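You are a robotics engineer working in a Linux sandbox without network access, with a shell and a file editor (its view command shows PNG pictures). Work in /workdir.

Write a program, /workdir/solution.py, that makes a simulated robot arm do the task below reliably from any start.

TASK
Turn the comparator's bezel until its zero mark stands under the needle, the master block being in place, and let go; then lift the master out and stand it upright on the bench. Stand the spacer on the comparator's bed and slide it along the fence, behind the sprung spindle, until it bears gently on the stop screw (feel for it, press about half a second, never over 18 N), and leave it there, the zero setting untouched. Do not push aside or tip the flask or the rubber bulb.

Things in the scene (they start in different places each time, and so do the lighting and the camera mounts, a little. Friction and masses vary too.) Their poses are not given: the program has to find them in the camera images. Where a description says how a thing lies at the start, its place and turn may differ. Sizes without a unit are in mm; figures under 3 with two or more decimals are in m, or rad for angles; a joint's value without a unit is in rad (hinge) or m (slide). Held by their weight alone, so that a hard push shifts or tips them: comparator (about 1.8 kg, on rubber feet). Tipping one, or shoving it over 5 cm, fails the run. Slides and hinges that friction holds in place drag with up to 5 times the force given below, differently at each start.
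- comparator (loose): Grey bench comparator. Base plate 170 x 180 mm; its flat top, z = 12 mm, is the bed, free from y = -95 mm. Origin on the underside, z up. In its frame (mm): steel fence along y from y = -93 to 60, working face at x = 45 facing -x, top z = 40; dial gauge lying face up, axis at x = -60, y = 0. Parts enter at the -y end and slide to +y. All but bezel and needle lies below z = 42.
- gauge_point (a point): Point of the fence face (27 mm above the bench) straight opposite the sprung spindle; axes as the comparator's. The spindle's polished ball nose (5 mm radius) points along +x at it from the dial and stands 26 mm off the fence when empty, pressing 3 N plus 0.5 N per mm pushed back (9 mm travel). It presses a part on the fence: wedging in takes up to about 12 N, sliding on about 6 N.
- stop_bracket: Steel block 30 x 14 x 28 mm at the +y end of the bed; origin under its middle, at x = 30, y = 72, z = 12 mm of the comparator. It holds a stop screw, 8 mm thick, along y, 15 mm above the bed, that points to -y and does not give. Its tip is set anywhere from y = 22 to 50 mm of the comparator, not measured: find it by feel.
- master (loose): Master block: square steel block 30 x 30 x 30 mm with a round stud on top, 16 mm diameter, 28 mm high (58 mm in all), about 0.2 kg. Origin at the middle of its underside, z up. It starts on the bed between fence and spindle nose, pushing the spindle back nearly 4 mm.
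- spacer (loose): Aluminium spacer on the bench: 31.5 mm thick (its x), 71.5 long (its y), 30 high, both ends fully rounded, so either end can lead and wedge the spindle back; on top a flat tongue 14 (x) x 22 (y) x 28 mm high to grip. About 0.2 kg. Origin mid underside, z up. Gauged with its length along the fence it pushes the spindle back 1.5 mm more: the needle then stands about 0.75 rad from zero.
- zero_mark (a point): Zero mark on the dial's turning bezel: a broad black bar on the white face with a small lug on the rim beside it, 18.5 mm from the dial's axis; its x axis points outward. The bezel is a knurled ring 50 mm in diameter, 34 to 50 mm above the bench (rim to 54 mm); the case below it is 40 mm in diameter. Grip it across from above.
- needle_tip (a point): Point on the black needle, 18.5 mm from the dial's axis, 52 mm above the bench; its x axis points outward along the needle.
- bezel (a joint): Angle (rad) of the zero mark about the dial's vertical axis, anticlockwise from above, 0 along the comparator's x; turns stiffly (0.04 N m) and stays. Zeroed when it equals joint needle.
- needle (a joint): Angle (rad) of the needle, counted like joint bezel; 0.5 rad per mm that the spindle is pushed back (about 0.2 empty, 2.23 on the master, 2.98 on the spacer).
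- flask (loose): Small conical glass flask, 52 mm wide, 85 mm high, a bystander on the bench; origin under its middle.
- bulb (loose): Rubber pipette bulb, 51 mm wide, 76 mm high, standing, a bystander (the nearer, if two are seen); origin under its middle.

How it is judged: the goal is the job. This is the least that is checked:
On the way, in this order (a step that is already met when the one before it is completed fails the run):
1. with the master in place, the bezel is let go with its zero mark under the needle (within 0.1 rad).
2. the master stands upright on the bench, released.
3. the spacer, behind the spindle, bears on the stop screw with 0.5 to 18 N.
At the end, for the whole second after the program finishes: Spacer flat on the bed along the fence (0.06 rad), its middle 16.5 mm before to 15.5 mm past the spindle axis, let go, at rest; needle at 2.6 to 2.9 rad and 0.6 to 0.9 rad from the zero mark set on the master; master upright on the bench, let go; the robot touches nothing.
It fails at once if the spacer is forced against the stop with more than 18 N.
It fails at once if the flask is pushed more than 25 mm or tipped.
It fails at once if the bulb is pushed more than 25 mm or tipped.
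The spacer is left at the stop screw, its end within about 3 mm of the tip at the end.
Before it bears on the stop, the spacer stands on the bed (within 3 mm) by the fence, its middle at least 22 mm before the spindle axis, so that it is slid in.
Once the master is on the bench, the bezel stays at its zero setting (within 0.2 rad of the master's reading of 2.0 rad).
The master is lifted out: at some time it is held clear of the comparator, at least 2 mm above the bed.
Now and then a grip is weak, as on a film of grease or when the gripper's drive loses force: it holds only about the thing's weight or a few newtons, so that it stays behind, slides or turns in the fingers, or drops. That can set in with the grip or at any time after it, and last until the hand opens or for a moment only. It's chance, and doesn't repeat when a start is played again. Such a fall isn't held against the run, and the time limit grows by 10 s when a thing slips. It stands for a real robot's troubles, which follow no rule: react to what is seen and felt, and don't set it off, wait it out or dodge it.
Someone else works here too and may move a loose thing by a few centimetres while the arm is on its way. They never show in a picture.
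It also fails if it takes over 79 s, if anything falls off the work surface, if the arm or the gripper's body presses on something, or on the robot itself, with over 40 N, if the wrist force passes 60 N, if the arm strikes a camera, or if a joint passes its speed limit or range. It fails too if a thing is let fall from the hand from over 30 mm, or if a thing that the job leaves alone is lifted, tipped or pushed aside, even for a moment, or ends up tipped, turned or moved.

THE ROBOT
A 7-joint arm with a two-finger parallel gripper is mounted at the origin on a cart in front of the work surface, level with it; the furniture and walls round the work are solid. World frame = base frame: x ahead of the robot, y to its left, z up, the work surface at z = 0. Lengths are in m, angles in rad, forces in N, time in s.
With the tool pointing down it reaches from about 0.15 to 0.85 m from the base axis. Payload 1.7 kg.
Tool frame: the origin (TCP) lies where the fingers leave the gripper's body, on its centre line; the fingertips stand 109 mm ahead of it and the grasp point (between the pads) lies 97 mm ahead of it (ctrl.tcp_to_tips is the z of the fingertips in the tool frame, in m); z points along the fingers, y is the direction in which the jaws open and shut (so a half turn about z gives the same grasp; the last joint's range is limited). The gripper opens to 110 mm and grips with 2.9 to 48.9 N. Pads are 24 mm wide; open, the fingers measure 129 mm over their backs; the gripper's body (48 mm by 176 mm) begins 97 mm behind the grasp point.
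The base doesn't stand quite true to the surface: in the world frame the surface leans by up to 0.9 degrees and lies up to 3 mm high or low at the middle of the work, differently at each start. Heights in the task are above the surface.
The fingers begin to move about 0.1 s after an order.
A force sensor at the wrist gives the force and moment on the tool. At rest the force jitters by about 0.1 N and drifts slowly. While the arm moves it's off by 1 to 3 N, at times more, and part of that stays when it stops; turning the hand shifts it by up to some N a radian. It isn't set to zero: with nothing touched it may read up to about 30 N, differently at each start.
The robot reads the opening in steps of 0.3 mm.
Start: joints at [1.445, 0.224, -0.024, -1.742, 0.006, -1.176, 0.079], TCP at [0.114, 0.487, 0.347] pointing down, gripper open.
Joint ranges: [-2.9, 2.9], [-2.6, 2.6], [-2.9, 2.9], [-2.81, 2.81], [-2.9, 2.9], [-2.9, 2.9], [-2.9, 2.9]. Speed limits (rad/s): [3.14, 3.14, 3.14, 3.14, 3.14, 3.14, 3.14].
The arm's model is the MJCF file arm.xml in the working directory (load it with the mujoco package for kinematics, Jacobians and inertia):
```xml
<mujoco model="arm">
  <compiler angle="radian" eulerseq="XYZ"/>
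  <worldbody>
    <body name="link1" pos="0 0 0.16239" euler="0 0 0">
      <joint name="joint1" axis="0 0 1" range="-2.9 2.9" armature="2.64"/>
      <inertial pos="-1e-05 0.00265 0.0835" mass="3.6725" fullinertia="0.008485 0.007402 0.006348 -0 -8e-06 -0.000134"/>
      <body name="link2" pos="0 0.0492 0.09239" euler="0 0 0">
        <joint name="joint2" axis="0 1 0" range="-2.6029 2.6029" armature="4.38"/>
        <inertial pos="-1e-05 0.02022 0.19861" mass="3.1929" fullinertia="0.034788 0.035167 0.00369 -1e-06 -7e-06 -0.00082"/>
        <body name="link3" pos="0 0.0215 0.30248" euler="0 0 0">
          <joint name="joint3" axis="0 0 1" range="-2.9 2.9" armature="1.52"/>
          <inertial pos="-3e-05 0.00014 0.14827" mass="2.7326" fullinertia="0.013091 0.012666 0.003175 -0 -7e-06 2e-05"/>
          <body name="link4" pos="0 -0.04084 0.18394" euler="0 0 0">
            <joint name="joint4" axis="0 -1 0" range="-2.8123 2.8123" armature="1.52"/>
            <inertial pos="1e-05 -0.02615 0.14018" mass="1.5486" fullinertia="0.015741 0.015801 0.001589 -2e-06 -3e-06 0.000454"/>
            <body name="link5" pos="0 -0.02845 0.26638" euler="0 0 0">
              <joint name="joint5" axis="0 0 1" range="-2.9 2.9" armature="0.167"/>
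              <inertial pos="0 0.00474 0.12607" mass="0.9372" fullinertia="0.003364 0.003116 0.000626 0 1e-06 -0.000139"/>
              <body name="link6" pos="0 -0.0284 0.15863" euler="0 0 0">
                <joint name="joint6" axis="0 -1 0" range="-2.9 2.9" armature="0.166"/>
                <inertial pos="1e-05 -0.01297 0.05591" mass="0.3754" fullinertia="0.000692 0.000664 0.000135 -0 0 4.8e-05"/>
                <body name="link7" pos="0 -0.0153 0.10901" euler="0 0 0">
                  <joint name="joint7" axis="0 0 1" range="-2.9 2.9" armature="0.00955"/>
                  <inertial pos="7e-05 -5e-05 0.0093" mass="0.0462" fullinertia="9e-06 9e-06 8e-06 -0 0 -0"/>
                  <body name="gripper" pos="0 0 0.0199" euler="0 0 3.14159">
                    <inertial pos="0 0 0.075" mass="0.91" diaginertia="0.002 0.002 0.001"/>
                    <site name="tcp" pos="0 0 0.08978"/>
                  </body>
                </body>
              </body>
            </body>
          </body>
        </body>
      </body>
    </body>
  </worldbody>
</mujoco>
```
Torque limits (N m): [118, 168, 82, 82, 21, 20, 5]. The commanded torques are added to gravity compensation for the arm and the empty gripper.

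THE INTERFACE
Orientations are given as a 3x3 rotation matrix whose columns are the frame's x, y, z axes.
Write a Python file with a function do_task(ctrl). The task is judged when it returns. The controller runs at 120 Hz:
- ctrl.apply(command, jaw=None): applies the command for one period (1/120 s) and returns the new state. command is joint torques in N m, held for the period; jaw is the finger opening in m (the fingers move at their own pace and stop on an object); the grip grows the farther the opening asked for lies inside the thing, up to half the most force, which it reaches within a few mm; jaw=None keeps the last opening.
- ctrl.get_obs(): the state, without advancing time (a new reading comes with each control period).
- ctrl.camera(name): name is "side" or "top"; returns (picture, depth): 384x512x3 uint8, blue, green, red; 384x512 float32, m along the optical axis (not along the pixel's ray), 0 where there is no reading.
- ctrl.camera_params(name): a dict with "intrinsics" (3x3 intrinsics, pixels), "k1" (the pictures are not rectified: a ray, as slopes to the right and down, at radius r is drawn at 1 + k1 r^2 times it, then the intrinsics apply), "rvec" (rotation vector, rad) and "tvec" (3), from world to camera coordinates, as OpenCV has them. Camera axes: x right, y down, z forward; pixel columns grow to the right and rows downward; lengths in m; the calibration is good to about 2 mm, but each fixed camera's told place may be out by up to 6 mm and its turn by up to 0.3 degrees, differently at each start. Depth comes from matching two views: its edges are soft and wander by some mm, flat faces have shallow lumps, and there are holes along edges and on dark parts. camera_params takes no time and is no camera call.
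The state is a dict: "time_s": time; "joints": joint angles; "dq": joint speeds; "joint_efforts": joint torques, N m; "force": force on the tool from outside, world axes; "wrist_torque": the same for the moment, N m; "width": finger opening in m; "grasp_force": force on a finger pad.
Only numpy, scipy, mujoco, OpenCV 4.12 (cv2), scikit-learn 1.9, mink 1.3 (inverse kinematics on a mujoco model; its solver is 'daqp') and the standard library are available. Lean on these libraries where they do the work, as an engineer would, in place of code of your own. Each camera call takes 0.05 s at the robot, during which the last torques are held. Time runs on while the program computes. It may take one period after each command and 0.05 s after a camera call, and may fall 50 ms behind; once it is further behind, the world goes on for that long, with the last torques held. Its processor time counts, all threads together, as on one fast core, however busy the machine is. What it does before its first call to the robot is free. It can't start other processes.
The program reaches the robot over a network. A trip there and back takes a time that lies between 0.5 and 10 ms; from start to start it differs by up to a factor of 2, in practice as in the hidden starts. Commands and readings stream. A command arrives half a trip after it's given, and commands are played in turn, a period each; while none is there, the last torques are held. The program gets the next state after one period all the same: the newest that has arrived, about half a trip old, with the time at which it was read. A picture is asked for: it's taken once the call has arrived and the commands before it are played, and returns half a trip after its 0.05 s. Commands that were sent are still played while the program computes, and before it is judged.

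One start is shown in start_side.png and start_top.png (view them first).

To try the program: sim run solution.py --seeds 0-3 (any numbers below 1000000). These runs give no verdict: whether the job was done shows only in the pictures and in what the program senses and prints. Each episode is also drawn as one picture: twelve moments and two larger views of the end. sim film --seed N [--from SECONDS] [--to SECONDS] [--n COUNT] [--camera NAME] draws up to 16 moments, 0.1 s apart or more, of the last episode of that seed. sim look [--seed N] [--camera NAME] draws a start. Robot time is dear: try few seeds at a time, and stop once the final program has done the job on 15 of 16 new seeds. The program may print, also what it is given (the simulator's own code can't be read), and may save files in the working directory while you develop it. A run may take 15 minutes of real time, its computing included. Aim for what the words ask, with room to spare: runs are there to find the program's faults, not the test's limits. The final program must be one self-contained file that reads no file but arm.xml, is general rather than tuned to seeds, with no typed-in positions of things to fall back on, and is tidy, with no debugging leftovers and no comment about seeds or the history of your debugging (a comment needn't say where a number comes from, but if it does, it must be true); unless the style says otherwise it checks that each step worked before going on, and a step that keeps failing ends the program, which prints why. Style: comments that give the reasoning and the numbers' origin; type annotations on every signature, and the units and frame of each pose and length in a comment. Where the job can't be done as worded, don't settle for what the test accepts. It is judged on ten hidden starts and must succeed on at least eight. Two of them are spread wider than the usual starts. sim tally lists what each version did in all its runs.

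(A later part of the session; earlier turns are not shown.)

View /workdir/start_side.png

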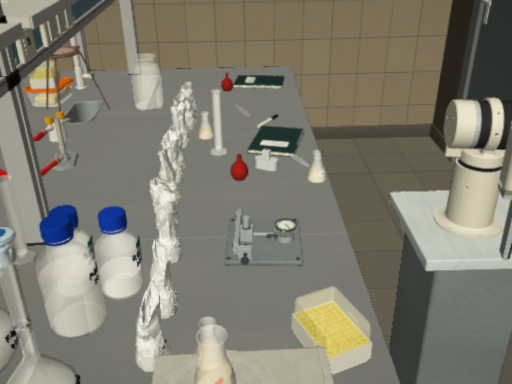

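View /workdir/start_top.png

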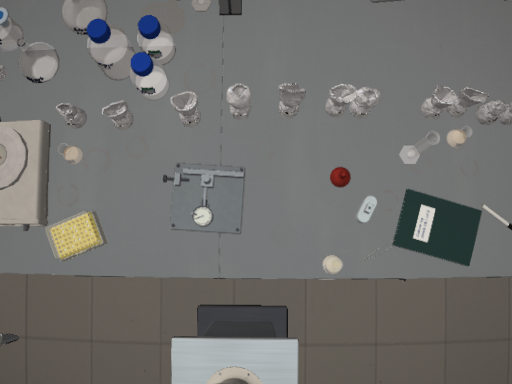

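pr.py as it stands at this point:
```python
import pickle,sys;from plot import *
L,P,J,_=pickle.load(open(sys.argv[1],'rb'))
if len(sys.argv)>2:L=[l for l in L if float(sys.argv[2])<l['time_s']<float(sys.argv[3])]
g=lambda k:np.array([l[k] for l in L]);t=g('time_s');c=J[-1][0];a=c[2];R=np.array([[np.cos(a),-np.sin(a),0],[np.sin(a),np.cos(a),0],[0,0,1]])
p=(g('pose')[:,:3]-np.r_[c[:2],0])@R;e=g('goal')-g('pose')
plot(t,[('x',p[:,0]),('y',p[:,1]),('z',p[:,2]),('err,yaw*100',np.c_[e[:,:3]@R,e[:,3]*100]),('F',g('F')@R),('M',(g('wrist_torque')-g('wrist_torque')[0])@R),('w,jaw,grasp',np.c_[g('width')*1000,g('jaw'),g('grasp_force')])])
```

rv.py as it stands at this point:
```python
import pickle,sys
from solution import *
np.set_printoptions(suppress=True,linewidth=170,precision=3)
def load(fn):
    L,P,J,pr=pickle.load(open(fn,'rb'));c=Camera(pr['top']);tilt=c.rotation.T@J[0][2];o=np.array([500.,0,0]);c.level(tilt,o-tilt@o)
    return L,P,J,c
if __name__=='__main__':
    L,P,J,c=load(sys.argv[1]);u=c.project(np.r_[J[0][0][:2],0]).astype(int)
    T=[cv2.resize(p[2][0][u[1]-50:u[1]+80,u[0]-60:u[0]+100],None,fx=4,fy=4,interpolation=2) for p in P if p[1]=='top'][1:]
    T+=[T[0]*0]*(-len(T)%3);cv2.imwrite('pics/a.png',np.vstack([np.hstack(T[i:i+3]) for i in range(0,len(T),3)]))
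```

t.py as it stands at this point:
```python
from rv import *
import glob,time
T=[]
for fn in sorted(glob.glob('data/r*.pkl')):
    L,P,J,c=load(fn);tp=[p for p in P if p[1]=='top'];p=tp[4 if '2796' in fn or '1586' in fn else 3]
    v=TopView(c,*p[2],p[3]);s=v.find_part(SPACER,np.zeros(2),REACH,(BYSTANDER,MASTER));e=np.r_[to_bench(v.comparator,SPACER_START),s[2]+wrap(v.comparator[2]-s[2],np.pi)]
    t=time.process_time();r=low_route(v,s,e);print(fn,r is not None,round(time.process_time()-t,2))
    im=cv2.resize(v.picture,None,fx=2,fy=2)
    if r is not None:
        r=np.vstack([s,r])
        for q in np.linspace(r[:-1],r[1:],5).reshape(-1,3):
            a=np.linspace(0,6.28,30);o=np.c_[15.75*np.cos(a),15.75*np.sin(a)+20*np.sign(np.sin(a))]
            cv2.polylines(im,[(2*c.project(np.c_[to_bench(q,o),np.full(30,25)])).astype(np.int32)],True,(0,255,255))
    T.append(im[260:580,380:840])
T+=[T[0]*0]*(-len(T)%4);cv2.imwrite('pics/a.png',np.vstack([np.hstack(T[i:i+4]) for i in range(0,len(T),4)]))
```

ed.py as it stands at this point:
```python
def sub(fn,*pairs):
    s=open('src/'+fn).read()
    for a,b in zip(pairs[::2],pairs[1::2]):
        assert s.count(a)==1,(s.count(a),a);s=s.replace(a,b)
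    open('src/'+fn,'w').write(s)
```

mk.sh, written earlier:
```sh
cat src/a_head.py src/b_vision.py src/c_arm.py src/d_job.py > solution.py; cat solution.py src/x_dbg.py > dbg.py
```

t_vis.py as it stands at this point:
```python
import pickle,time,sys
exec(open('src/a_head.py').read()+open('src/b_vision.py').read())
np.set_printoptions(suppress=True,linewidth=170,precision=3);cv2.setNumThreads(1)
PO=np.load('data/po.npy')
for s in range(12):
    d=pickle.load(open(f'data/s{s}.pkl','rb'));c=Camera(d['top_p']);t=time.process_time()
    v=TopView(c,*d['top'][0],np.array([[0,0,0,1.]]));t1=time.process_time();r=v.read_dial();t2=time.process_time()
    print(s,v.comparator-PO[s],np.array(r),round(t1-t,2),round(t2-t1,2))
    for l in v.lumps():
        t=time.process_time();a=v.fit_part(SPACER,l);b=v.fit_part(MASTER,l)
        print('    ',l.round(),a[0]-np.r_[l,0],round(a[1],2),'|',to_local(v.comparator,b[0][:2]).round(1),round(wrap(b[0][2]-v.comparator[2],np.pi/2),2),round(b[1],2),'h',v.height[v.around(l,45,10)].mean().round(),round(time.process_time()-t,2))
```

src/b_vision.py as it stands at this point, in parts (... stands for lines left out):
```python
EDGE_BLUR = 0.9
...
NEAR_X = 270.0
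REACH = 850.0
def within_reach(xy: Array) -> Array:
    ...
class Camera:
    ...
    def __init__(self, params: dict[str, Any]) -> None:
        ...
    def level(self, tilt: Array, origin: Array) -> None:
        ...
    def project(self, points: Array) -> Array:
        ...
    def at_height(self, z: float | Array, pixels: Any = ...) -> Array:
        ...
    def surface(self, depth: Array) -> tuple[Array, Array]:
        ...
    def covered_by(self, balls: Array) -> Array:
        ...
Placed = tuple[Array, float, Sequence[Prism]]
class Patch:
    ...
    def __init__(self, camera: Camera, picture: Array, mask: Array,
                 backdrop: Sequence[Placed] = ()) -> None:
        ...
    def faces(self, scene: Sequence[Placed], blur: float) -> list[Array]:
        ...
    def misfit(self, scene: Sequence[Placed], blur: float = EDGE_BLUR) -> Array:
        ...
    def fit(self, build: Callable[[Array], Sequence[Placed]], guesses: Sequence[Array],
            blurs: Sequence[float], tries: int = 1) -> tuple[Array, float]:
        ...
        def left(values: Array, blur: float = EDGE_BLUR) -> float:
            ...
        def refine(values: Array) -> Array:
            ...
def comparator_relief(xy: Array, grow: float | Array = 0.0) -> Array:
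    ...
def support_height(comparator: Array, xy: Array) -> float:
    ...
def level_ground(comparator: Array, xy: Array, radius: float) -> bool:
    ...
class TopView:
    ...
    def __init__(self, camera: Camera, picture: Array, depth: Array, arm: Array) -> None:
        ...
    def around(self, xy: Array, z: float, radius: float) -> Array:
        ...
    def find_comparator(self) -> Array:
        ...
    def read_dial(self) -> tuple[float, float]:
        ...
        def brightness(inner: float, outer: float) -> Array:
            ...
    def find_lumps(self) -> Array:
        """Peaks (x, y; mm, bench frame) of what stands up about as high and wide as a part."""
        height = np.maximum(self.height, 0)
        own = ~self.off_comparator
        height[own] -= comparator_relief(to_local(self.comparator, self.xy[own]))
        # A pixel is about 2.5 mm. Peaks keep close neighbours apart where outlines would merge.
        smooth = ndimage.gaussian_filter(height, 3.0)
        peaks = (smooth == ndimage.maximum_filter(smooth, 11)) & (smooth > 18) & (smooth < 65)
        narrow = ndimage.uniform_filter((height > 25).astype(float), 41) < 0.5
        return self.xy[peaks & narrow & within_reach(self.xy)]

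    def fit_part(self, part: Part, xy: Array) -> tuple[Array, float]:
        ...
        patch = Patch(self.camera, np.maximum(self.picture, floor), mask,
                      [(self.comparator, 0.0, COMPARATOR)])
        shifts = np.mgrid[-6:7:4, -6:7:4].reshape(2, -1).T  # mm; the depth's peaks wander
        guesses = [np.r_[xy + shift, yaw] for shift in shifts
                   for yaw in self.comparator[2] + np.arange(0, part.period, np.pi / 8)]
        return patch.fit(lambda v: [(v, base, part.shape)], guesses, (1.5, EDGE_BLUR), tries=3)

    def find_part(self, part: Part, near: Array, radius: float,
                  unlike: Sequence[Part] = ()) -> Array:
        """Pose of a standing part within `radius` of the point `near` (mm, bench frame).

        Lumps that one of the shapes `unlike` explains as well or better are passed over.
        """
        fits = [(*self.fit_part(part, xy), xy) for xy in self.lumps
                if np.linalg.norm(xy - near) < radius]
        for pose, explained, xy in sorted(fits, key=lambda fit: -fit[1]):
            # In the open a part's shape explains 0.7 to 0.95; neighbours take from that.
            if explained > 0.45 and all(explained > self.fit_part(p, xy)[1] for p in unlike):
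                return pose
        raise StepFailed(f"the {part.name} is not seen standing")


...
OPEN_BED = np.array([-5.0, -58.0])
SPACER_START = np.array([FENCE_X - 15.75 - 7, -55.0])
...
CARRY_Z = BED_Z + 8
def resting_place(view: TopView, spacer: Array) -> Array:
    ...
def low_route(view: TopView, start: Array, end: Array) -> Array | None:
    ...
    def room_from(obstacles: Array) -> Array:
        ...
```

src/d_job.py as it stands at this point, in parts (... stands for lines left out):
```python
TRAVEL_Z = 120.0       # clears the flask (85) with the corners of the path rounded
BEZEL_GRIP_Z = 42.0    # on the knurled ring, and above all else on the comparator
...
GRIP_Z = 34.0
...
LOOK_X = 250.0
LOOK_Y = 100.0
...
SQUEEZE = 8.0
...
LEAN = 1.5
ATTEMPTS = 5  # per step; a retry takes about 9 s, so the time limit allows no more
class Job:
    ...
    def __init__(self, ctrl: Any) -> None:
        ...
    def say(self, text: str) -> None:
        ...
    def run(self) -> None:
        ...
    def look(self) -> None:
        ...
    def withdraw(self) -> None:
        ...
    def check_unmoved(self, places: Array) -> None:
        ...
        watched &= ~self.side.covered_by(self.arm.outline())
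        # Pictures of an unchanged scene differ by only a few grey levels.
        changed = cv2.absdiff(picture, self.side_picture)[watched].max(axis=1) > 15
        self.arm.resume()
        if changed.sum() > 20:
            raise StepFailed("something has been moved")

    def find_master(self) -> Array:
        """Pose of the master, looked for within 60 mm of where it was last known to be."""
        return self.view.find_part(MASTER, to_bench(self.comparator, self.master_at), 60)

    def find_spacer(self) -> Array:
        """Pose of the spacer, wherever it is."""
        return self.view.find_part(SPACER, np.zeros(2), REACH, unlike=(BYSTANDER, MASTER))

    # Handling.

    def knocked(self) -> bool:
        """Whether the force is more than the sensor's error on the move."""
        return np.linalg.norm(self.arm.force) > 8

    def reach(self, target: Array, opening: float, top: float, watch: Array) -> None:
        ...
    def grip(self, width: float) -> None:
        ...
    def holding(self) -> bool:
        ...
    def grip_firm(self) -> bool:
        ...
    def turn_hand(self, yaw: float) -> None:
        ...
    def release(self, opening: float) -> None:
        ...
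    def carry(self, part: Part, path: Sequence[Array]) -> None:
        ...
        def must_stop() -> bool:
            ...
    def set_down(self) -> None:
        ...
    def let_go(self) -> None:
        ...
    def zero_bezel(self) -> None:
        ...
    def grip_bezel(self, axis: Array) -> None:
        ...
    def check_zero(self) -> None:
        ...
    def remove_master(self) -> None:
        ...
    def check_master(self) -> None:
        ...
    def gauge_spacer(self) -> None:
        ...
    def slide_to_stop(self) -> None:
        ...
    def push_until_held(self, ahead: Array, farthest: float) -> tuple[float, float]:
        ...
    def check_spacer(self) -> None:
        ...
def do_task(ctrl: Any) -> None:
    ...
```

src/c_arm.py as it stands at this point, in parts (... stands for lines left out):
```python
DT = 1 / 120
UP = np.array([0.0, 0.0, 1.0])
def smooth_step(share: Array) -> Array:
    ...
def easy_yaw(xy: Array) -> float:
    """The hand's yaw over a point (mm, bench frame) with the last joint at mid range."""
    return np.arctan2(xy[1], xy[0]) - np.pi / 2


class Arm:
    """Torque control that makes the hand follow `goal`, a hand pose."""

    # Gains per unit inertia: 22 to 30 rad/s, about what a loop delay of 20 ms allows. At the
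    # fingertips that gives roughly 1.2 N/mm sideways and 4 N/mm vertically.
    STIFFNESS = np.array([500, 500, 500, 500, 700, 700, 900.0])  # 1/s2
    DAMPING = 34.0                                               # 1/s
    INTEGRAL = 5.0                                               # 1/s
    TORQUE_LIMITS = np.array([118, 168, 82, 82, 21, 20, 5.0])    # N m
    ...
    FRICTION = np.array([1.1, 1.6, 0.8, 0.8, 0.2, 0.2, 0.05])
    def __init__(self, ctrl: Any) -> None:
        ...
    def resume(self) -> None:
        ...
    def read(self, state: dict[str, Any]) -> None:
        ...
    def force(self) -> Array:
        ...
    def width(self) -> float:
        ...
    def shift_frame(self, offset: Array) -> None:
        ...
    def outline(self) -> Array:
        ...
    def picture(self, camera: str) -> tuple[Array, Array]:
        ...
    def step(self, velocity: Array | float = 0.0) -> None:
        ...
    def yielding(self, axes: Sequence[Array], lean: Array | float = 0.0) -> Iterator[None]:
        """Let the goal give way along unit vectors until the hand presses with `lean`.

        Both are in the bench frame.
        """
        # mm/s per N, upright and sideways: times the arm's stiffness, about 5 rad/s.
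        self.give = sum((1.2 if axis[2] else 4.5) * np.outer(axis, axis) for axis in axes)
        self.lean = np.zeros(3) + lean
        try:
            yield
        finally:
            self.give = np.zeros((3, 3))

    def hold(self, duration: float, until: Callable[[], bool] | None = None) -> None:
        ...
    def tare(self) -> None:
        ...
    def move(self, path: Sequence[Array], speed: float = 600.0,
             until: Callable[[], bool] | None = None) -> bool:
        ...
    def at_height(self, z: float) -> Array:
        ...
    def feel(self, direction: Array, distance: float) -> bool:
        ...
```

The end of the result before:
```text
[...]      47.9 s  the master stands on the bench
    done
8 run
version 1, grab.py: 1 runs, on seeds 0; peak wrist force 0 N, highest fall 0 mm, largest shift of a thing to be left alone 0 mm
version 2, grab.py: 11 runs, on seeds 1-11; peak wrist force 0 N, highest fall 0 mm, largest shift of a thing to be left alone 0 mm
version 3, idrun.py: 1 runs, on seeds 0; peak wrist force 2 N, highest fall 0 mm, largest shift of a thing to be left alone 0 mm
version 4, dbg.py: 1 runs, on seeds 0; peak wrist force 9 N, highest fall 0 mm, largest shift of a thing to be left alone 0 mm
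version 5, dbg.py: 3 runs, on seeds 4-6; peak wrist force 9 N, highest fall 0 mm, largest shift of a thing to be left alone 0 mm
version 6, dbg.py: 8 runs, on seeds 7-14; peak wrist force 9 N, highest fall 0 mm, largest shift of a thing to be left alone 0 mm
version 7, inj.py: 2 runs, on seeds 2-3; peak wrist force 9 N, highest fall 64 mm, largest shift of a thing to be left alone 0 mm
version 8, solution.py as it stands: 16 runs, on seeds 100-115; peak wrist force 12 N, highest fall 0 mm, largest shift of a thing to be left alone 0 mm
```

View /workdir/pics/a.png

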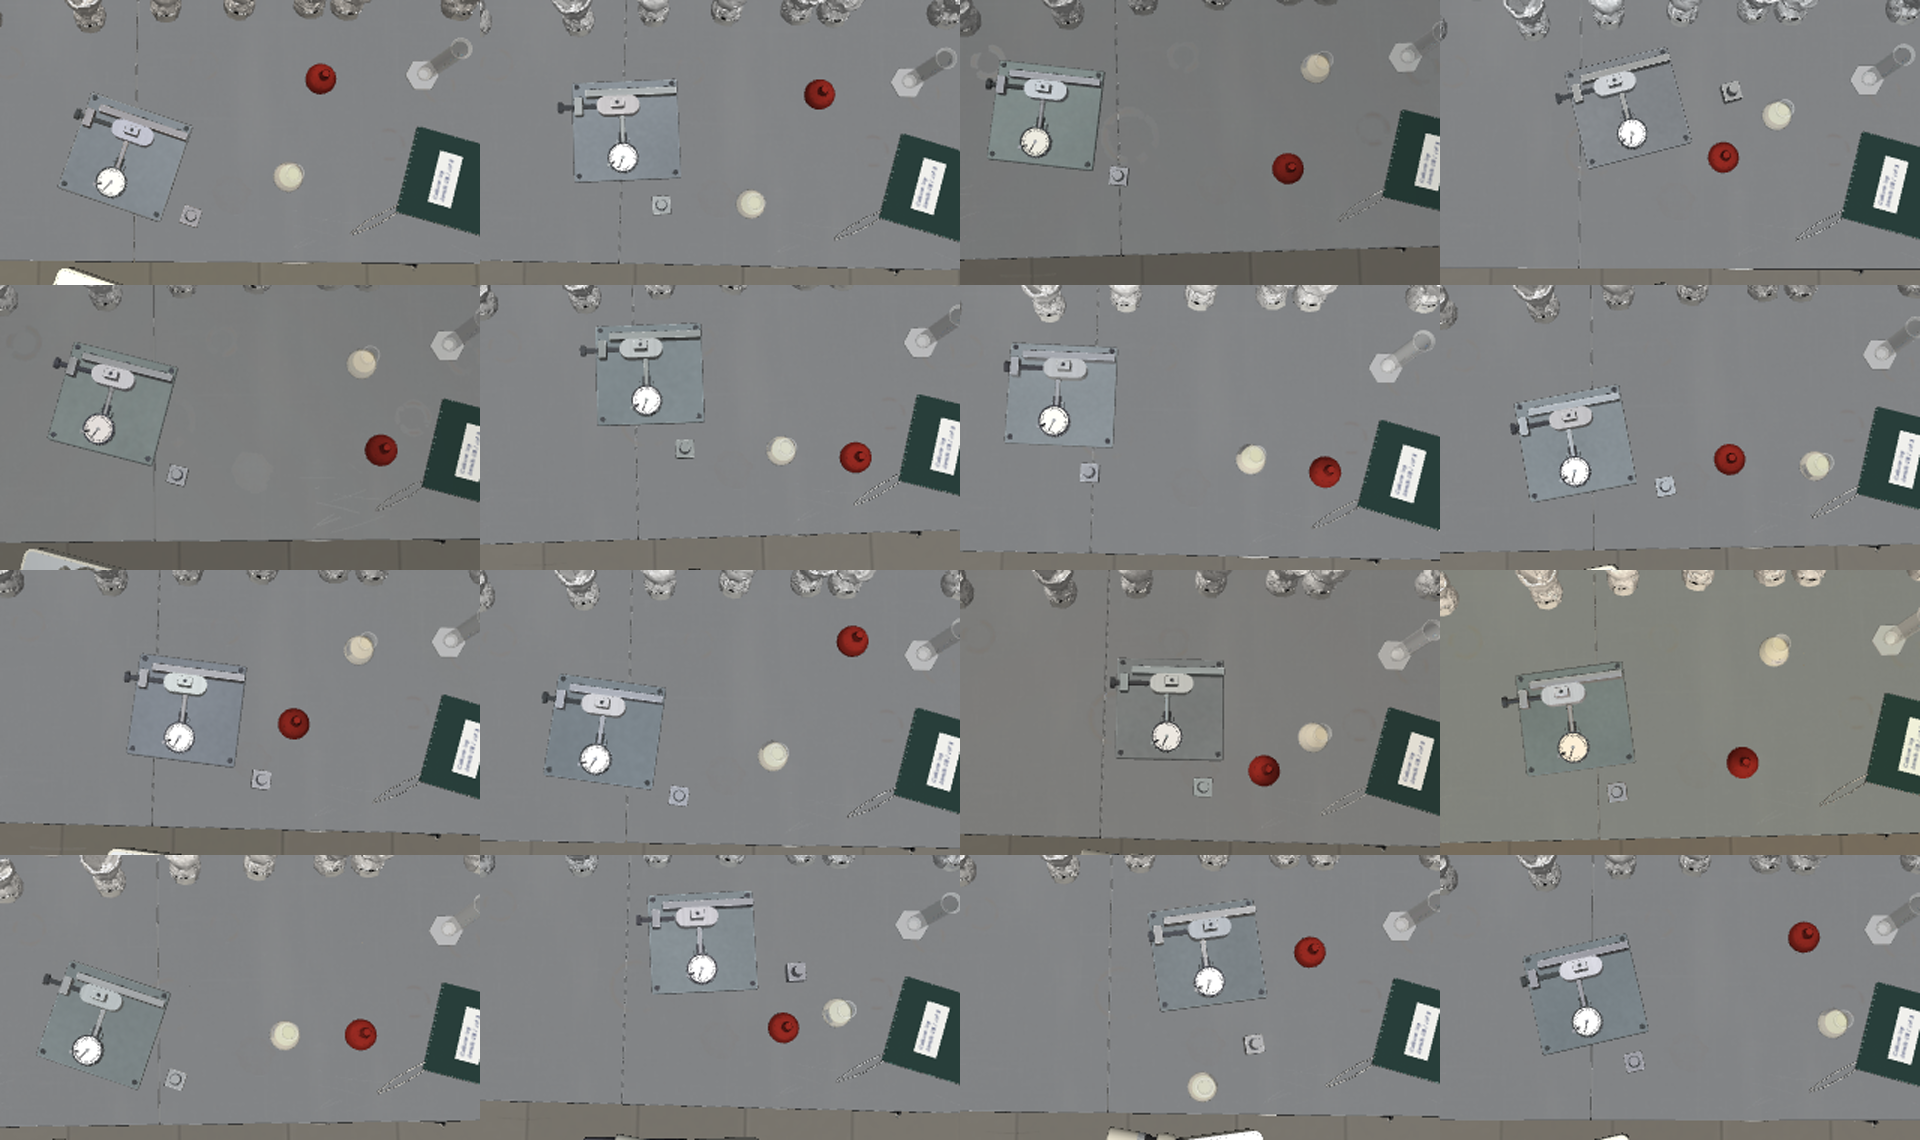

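```bash
cd /workdir; sim film --seed 110 --from 38 --to 58 --n 12 --camera top; sim film --seed 111 --from 30 --to 35 --n 12 --camera side; ls -t pics | head -3; cp pics/$(ls -t pics | sed -n 2p) /tmp/f110.png; cp pics/$(ls -t pics | sed -n 1p) /tmp/f111.png
```

View /tmp/f110.png

View /tmp/f111.png

```text
picture: /workdir/pics/part_0_110.png
picture: /workdir/pics/part_1_111.png
part_1_111.png
part_0_110.png
a.png
```

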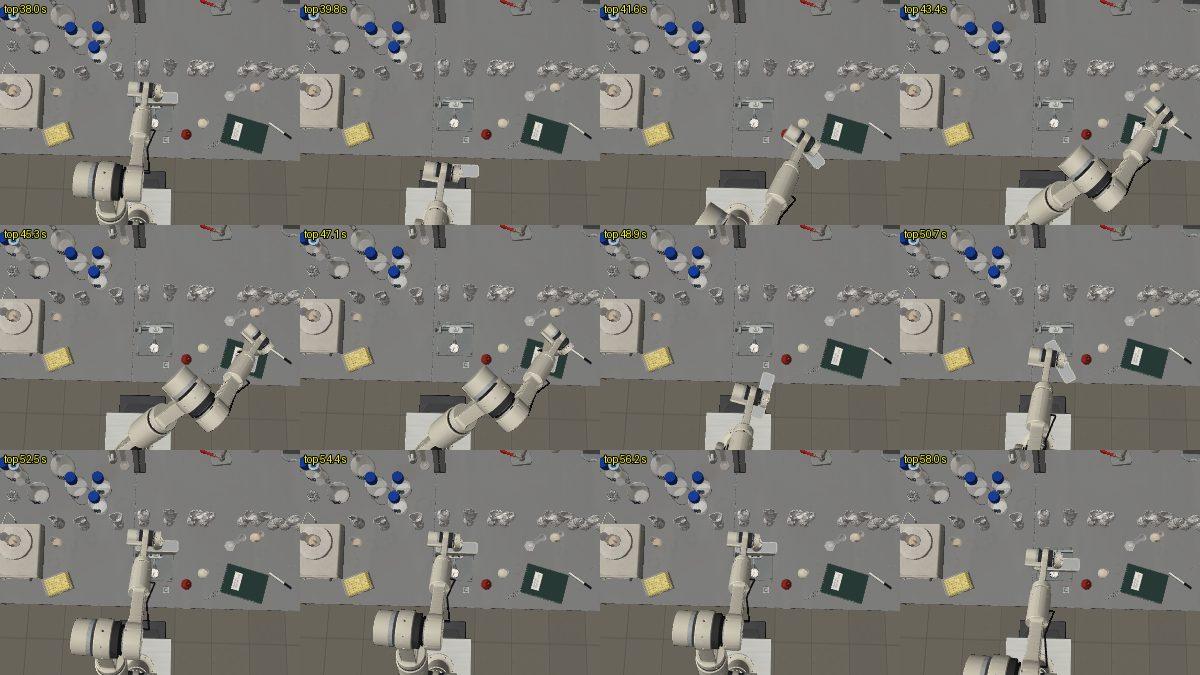

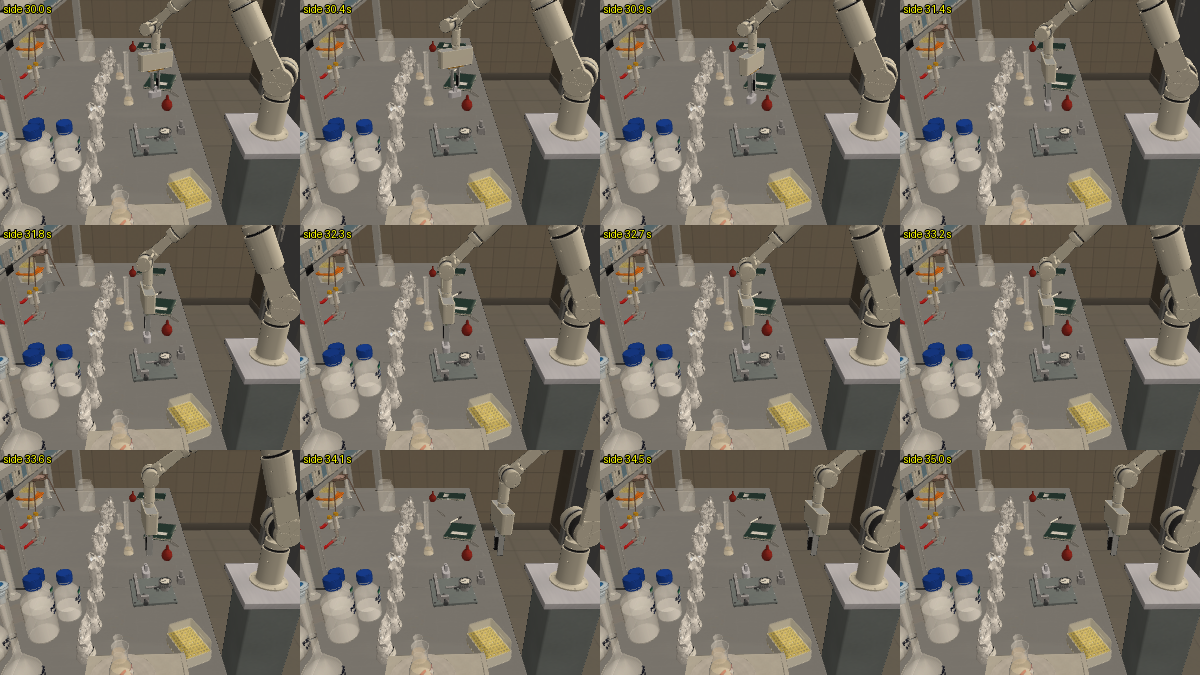

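```bash
cd /workdir; cat dbg.py - > inj.py <<'E'
# test only: force one regrip at the stop
_cs=Job.check_spacer;_n=[]
def _c(self):
    if not _n and self.stop_y is not None:_n.append(1);raise StepFailed('forced')
    _cs(self)
Job.check_spacer=_c
_fs=Job.find_spacer
Job.find_spacer=lambda s:s.view.find_part(SPACER,s.comparator[:2],80) if _n else _fs(s)
E
sim run inj.py --seeds 110-110 | grep -v 'fit master' | tee /tmp/o; F=$(grep -o 'data/r.*pkl' /tmp/o); python pr.py $F 33 60
cat > t.py <<'E'
from rv import *
import glob
for fn in sorted(glob.glob('data/r*.pkl')):
    L,P,J,c=load(fn);print(fn,end=' ')
    for p in [p for p in P if p[1]=='top'][1:5]:
        v=TopView(c,*p[2],p[3]);sm=ndimage.gaussian_filter(np.maximum(v.height,0),3.)
        print('| nb%.0f'%sm[v.around(np.array([430,-490]),12,60)].max(),end='')
        for l in v.lumps:
            s,e=v.fit_part(SPACER,l)
            if e>.8:
                b=support_height(v.comparator,l);ring=v.around(l,b+30,60)&~v.around(l,b+30,45)
                print(' %.2f:%.0f/%.0f'%(e,sm[v.around(l,b+40,6)].max()-b,sm[v.around(l,b+40,6)].max()-np.median(v.height[ring])),end='')
    print()
E
OMP_NUM_THREADS=1 OPENBLAS_NUM_THREADS=1 python t.py
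```

View /workdir/pics/p.png

```text
seed 110: stopped at 25.08 s: the program stopped with an error, or used up its computing time (25.08 s, 1.69 s of it while the program computed)
  peaks (forces smoothed over 0.04 s; joint_speed as a share of its limit): {'wrist_N': 6.29, 'joint_speed': 0.64}
  printed:
    Traceback (most recent call last):
      File "/workdir/inj.py", line 1143, in do_task
        try:_do(ctrl)
            ~~~^^^^^^
      File "/workdir/inj.py", line 1117, in do_task
        Job(ctrl).run()
        ~~~~~~~~~~~~~^^
      File "/workdir/inj.py", line 737, in run
        act()
        ~~~^^
      File "/workdir/inj.py", line 1018, in gauge_spacer
        route = low_route(self.view, np.r_[spacer[:2], pick_yaw + np.pi / 2], end)
      File "/workdir/inj.py", line 1139, in low_route
        r=_lr(*a);print('   via',None if r is None else to_local(a[0].comparator,r[:2]).round());return r
                                                        ~~~~~~~~^^^^^^^^^^^^^^^^^^^^^^^
      File "/workdir/inj.py", line 62, in to_local
        return (xy - pose[:2]) @ turn(pose[2])
                ~~~^~~~~~~~~~
    ValueError: operands could not be broadcast together with shapes (2,3) (2,) 
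       compfit 0.85 [517.621 -67.435   0.004]
       shift [0.  0.  0.6]
       shift [ 1.6 -3.2  0. ]
       shift [ 8.5  4.3 -0. ]
       compfit 0.85 [517.721 -67.509   0.004]
     14.5 s  bezel zeroed: mark at 2.01 rad, needle at 1.97
       fit spacer [  43.4 -221.1] 0.95
       fit spacer [ -82.8 -414.8] 0.84
       down 33.2
       compfit 0.85 [517.754 -67.573   0.004]
     24.4 s  the master stands on the bench
       dial [2.005 0.24 ]
       fit spacer [  43.4 -221. ] 0.95
       fit spacer [ -90.3 -412.8] 0.77
    data/r7958.pkl
seed 110 drawn, picture: /workdir/pics/film_44_110.png
1 run
data/r1586.pkl | nb16 0.93:38/39| nb18 0.93:38/37| nb14 0.93:41/41| nb16 0.93:33/33
data/r2453.pkl | nb17 0.96:33/34| nb17 0.96:36/38| nb17 0.96:35/35| nb17 0.93:44/44
data/r2767.pkl | nb16 0.96:42/42| nb16 0.96:39/38| nb18 0.96:40/40 0.95:18/8| nb16 0.94:40/39
data/r2796.pkl | nb17 0.95:36/36| nb16 0.95:36/36| nb16 0.95:37/36| nb18 0.95:37/37
data/r4048.pkl | nb16 0.93:37/37| nb16 0.93:35/35| nb16 0.93:37/37| nb16 0.91:37/36
data/r5319.pkl | nb15 0.94:36/37| nb14 0.94:39/39| nb16 0.94:39/39| nb15
data/r57.pkl | nb15 0.95:41/41| nb16 0.95:38/38| nb17 0.95:38/37| nb17 0.94:39/36
data/r5906.pkl | nb16 0.94:38/37| nb17 0.94:40/40| nb14 0.94:39/39| nb16 0.92:43/41
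data/r5984.pkl | nb15 0.96:36/35| nb18 0.96:35/37| nb17 0.96:37/37| nb16 0.93:42/40
data/r6238.pkl | nb16 0.95:40/39| nb15 0.95:41/41| nb16 0.95:40/39| nb15 0.91:34/34
data/r7489.pkl | nb16 0.93:42/44| nb17 0.93:40/41| nb15 0.93:42/44| nb15 0.91:44/42
data/r7704.pkl | nb18 0.96:39/38| nb15 0.96:38/39| nb16 0.96:37/37| nb16 0.95:40/37
data/r7958.pkl | nb18 0.95:39/40| nb20 0.95:38/39 0.84:20/7| nb18 0.95:38/39
data/r9183.pkl | nb14 0.96:41/40| nb15 0.96:40/38| nb16 0.86:36/35| nb16 0.86:36/34
data/r9648.pkl | nb16 0.92:43/43| nb16 0.92:41/40| nb15 0.94:39/39 0.88:29/29| nb15 0.91:37/34
Traceback (most recent call last):
  File "/workdir/pr.py", line 5, in <module>
    p=(g('pose')[:,:3]-np.r_[c[:2],0])@R;e=g('goal')-g('pose')
       ~~~~~~~~~^^^^^^
IndexError: too many indices for array: array is 1-dimensional, but 2 were indexed
```

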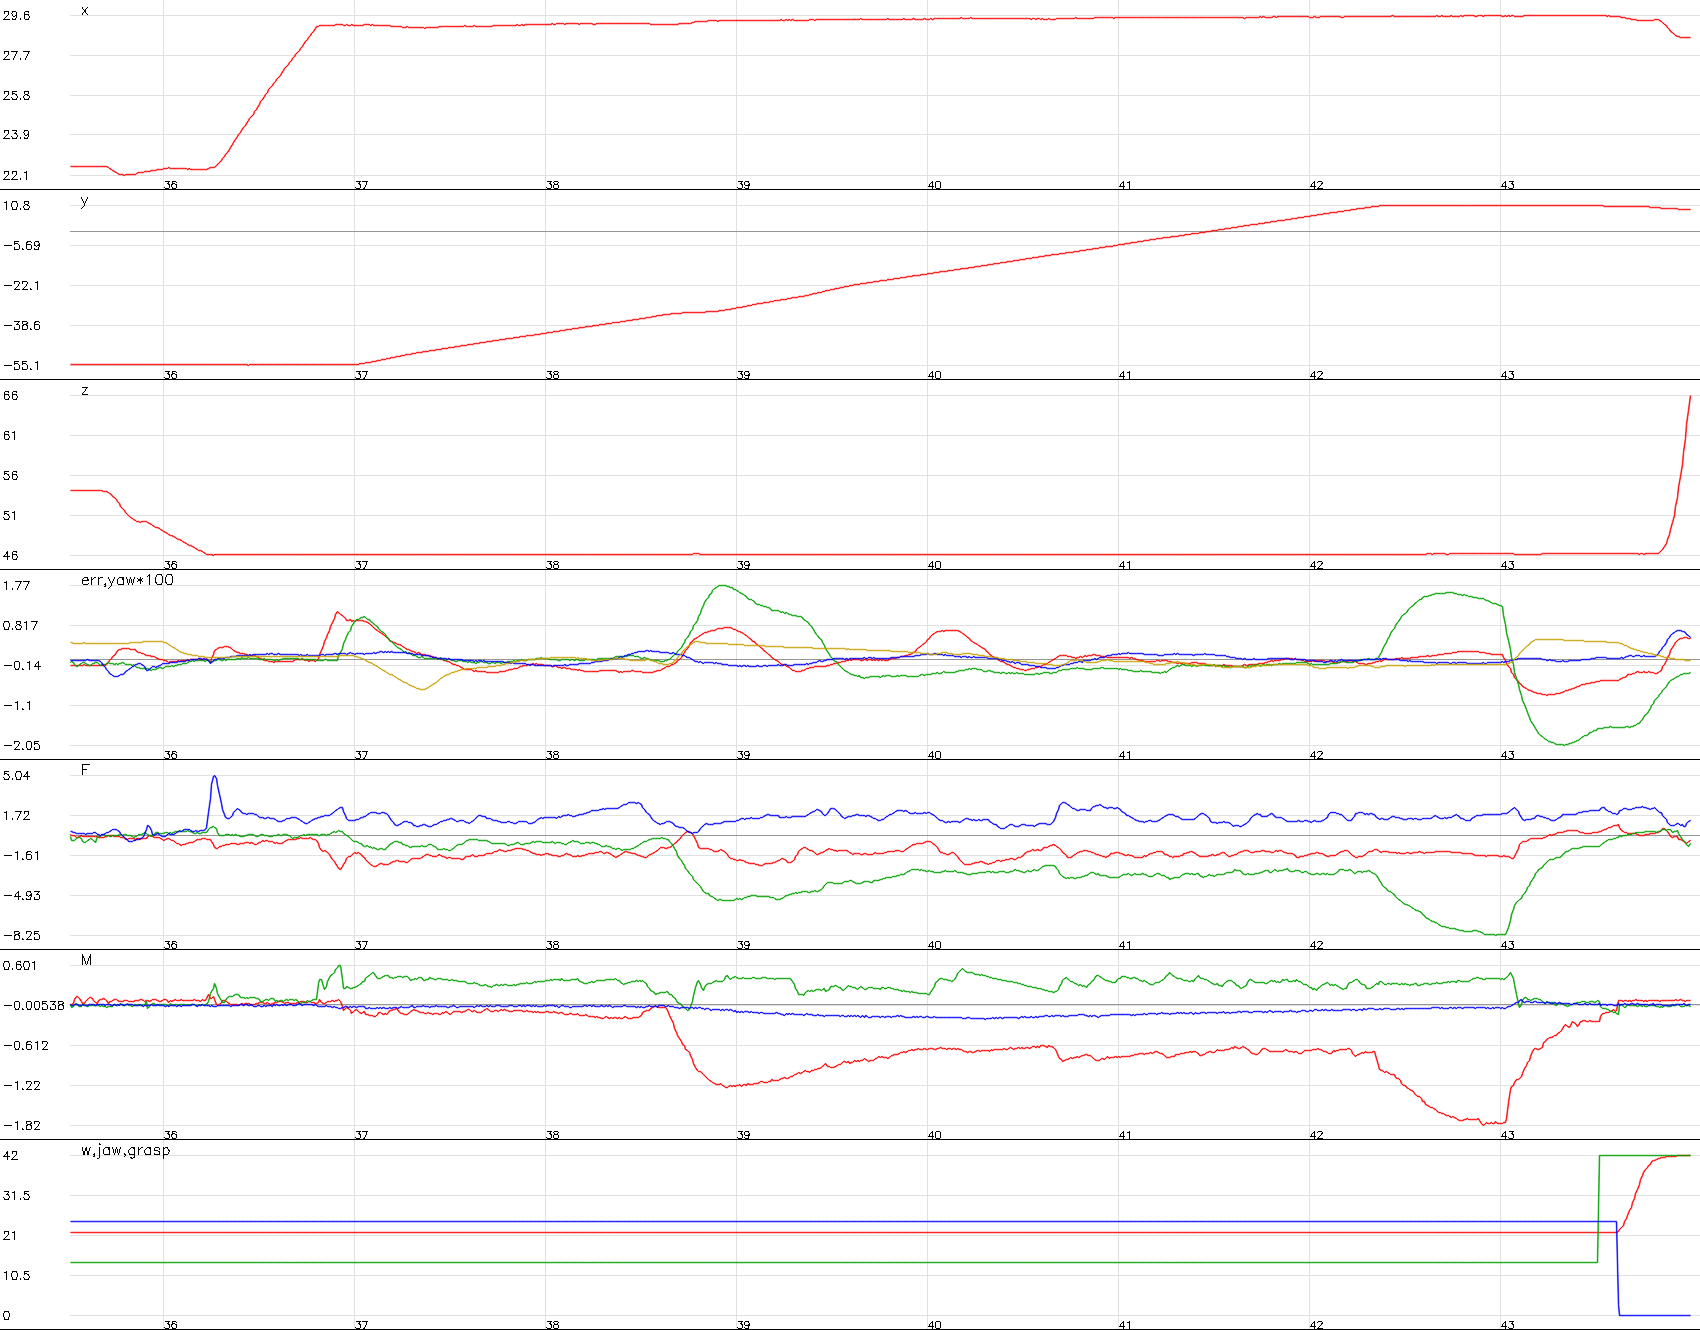

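```bash
cd /workdir; python - <<'E'
from ed import sub
sub('b_vision.py','''        narrow = ndimage.uniform_filter((height > 25).astype(float), 41) < 0.5
        return self.xy[peaks & narrow & within_reach(self.xy)]
''','''        peaks &= within_reach(self.xy)
        # A part rises some 30 mm over the 120 mm square round it, noise on a flat thing under 10.
        for row, column in np.argwhere(peaks):
            square = height[max(row - 24, 0):row + 25, max(column - 24, 0):column + 25]
            peaks[row, column] = smooth[row, column] - np.median(square) > 17
        return self.xy[peaks]
''','''    def find_part(self, part: Part, near: Array, radius: float,
                  unlike: Sequence[Part] = ()) -> Array:
        """Pose of a standing part within `radius` of the point `near` (mm, bench frame).
''','''    def find_part(self, part: Part, lumps: Array, unlike: Sequence[Part] = ()) -> Array:
        """Pose of a standing part, at whichever of the lumps (mm, bench frame) it fits best.
''','''for xy in self.lumps
                if np.linalg.norm(xy - near) < radius]''','for xy in lumps]')
s=open('src/d_job.py').read()
i=s.index('    def find_master');j=s.index('    # Handling.')
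s=s[:i]+'''    def master_lump(self) -> Array:
        """Mask of the lump nearest the master's last known place, if it is within 60 mm."""
        away = np.linalg.norm(self.view.lumps - to_bench(self.comparator, self.master_at), axis=1)
        return away <= away.min(initial=60.0)

    def find_master(self) -> Array:
        """Pose of the master."""
        return self.view.find_part(MASTER, self.view.lumps[self.master_lump()])

    def find_spacer(self) -> Array:
        """Pose of the spacer, wherever it is."""
        return self.view.find_part(SPACER, self.view.lumps[~self.master_lump()], [BYSTANDER])

'''+s[j:]
open('src/d_job.py','w').write(s)
sub('c_arm.py','and 4 N/mm vert','and 5 N/mm vert','about 5 rad/s','5 to 6 rad/s')
sub('x_dbg.py','r[:2]).round());return','r[:,:2]).round().tolist());return')
E
sh mk.sh; cat > t.py <<'E'
from rv import *
import glob
for fn in sorted(glob.glob('data/r*.pkl')):
    L,P,J,c=load(fn);print(fn,end=' ')
    for p in [p for p in P if p[1]=='top'][1:5]:
        v=TopView(c,*p[2],p[3]);sm=ndimage.gaussian_filter(np.maximum(v.height,0)-comparator_relief(to_local(v.comparator,v.xy)),3.)
        m=max([(v.fit_part(MASTER,l)[1],sm[v.around(l,45,8)].max()) for l in v.lumps if np.linalg.norm(to_local(v.comparator,l)-[-40,-60])<170])
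        print('| n%d nb%d m%.2f h%.0f'%(len(v.lumps),(np.linalg.norm(v.lumps-[430,-490],axis=1)<80).sum(),*m),end=' ')
    print()
E
OMP_NUM_THREADS=1 OPENBLAS_NUM_THREADS=1 python t.py
cat dbg.py - > inj.py <<'E'
_cs=Job.check_spacer;_n=[]
def _c(self):
    if not _n and self.stop_y is not None:_n.append(1);raise StepFailed('forced')
    _cs(self)
Job.check_spacer=_c
E
sim run inj.py --seeds 110-110 | grep -v 'fit master' | tee /tmp/o; F=$(grep -o 'data/r.*pkl' /tmp/o); python pr.py $F 35 60
```

View /workdir/pics/p.png

```text
data/r1586.pkl | n5 nb0 m0.72 h35 | n5 nb0 m0.73 h35 | n5 nb0 m0.83 h37 | n5 nb0 m0.83 h37 
data/r2453.pkl | n5 nb0 m0.75 h33 | n5 nb0 m0.76 h36 | n5 nb0 m0.89 h33 | n5 nb0 m0.88 h29 
data/r2767.pkl | n6 nb0 m0.84 h33 | n6 nb0 m0.84 h33 | n5 nb0 m0.90 h28 | n5 nb0 m0.90 h28 
data/r2796.pkl | n5 nb0 m0.80 h37 | n5 nb0 m0.80 h36 | n5 nb0 m0.81 h36 | n5 nb0 m0.87 h36 
data/r4048.pkl | n5 nb0 m0.86 h31 | n5 nb0 m0.86 h34 | n5 nb0 m0.93 h34 | n5 nb0 m0.94 h33 
data/r5319.pkl | n5 nb0 m0.76 h31 | n5 nb0 m0.76 h27 | n5 nb0 m0.79 h30 | n5 nb0 m0.78 h35 
data/r57.pkl | n5 nb0 m0.84 h39 | n8 nb0 m0.84 h48 | n5 nb0 m0.84 h48 | n6 nb0 m0.84 h46 
data/r5906.pkl | n6 nb0 m0.76 h35 | n5 nb0 m0.76 h35 | n5 nb0 m0.82 h29 | n5 nb0 m0.81 h29 
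data/r5984.pkl | n5 nb0 m0.83 h33 | n5 nb0 m0.83 h27 | n5 nb0 m0.90 h39 | n5 nb0 m0.90 h36 
data/r6238.pkl | n5 nb0 m0.71 h31 | n5 nb0 m0.71 h29 | n6 nb0 m0.79 h29 | n5 nb0 m0.79 h31 
data/r7489.pkl | n5 nb0 m0.74 h39 | n5 nb0 m0.74 h36 | n5 nb0 m0.80 h28 | n6 nb0 m0.80 h26 
data/r7704.pkl | n5 nb0 m0.84 h30 | n6 nb0 m0.84 h27 | n5 nb0 m0.82 h49 | n5 nb0 m0.82 h44 
data/r7958.pkl | n5 nb0 m0.72 h37 | n5 nb0 m0.70 h37 | n5 nb0 m0.87 h34 
data/r9183.pkl | n5 nb0 m0.85 h31 | n5 nb0 m0.85 h32 | n5 nb0 m0.92 h31 | n5 nb0 m0.92 h28 
data/r9648.pkl | n5 nb0 m0.72 h28 | n5 nb0 m0.72 h33 | n6 nb0 m0.81 h25 | n5 nb0 m0.81 h27 
seed 110: ran (70.1 s, 4.1 s of it while the program computed)
  peaks (forces smoothed over 0.04 s; joint_speed as a share of its limit): {'wrist_N': 12.34, 'joint_speed': 0.64}
  printed:
       compfit 0.85 [517.621 -67.435   0.004]
       shift [0.  0.  0.6]
       shift [ 1.6 -3.3  0. ]
       shift [ 8.4  4.3 -0. ]
       compfit 0.85 [517.699 -67.526   0.004]
     14.4 s  bezel zeroed: mark at 2.01 rad, needle at 1.97
       fit spacer [  43.4 -221. ] 0.95
       down 33.3
       compfit 0.85 [517.756 -67.53    0.004]
     24.0 s  the master stands on the bench
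       dial [2.006 0.238]
       fit spacer [  43.4 -221. ] 0.95
       via [[35.0, -185.0], [16.0, -121.0], [22.0, -55.0]]
       down 47.0
     37.0 s  stop felt at y = -5.8 mm, pushing with 8.1 N
       compfit 0.86 [517.697 -67.513   0.004]
     39.1 s  gauging the spacer: forced
       fit spacer [29.6 -6.7] 0.9
     43.4 s  poor grip: 22.1 mm, 8 N
     47.3 s  stop felt at y = -3.6 mm, pushing with 10.2 N
       compfit 0.87 [517.877 -65.538   0.012]
       fit spacer [29.7 -7. ] 0.91
     49.4 s  gauging the spacer: the spacer lies 3.4 mm from the stop, -0.01 rad to the fence; needle at 2.72 rad, mark at 1.99
       fit spacer [29.7 -7. ] 0.91
     56.9 s  stop felt at y = -3.6 mm, pushing with 10.2 N
       compfit 0.86 [517.982 -63.748   0.02 ]
       fit spacer [29.6 -6.7] 0.91
     58.9 s  gauging the spacer: the spacer lies 3.1 mm from the stop, -0.01 rad to the fence; needle at 2.69 rad, mark at 2.02
       fit spacer [29.6 -6.7] 0.91
     65.9 s  stop felt at y = -5.2 mm, pushing with 10.5 N
       compfit 0.87 [518.029 -63.39    0.02 ]
       fit spacer [29.6 -7.1] 0.91
     68.0 s  the spacer lies 1.9 mm from the stop, -0.01 rad to the fence; needle at 2.72 rad, mark at 2.03
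     68.0 s  the master stands on the bench
       dial [2.031 2.72 ]
    done
    data/r7958.pkl
seed 110 drawn, picture: /workdir/pics/film_45_110.png
1 run
```

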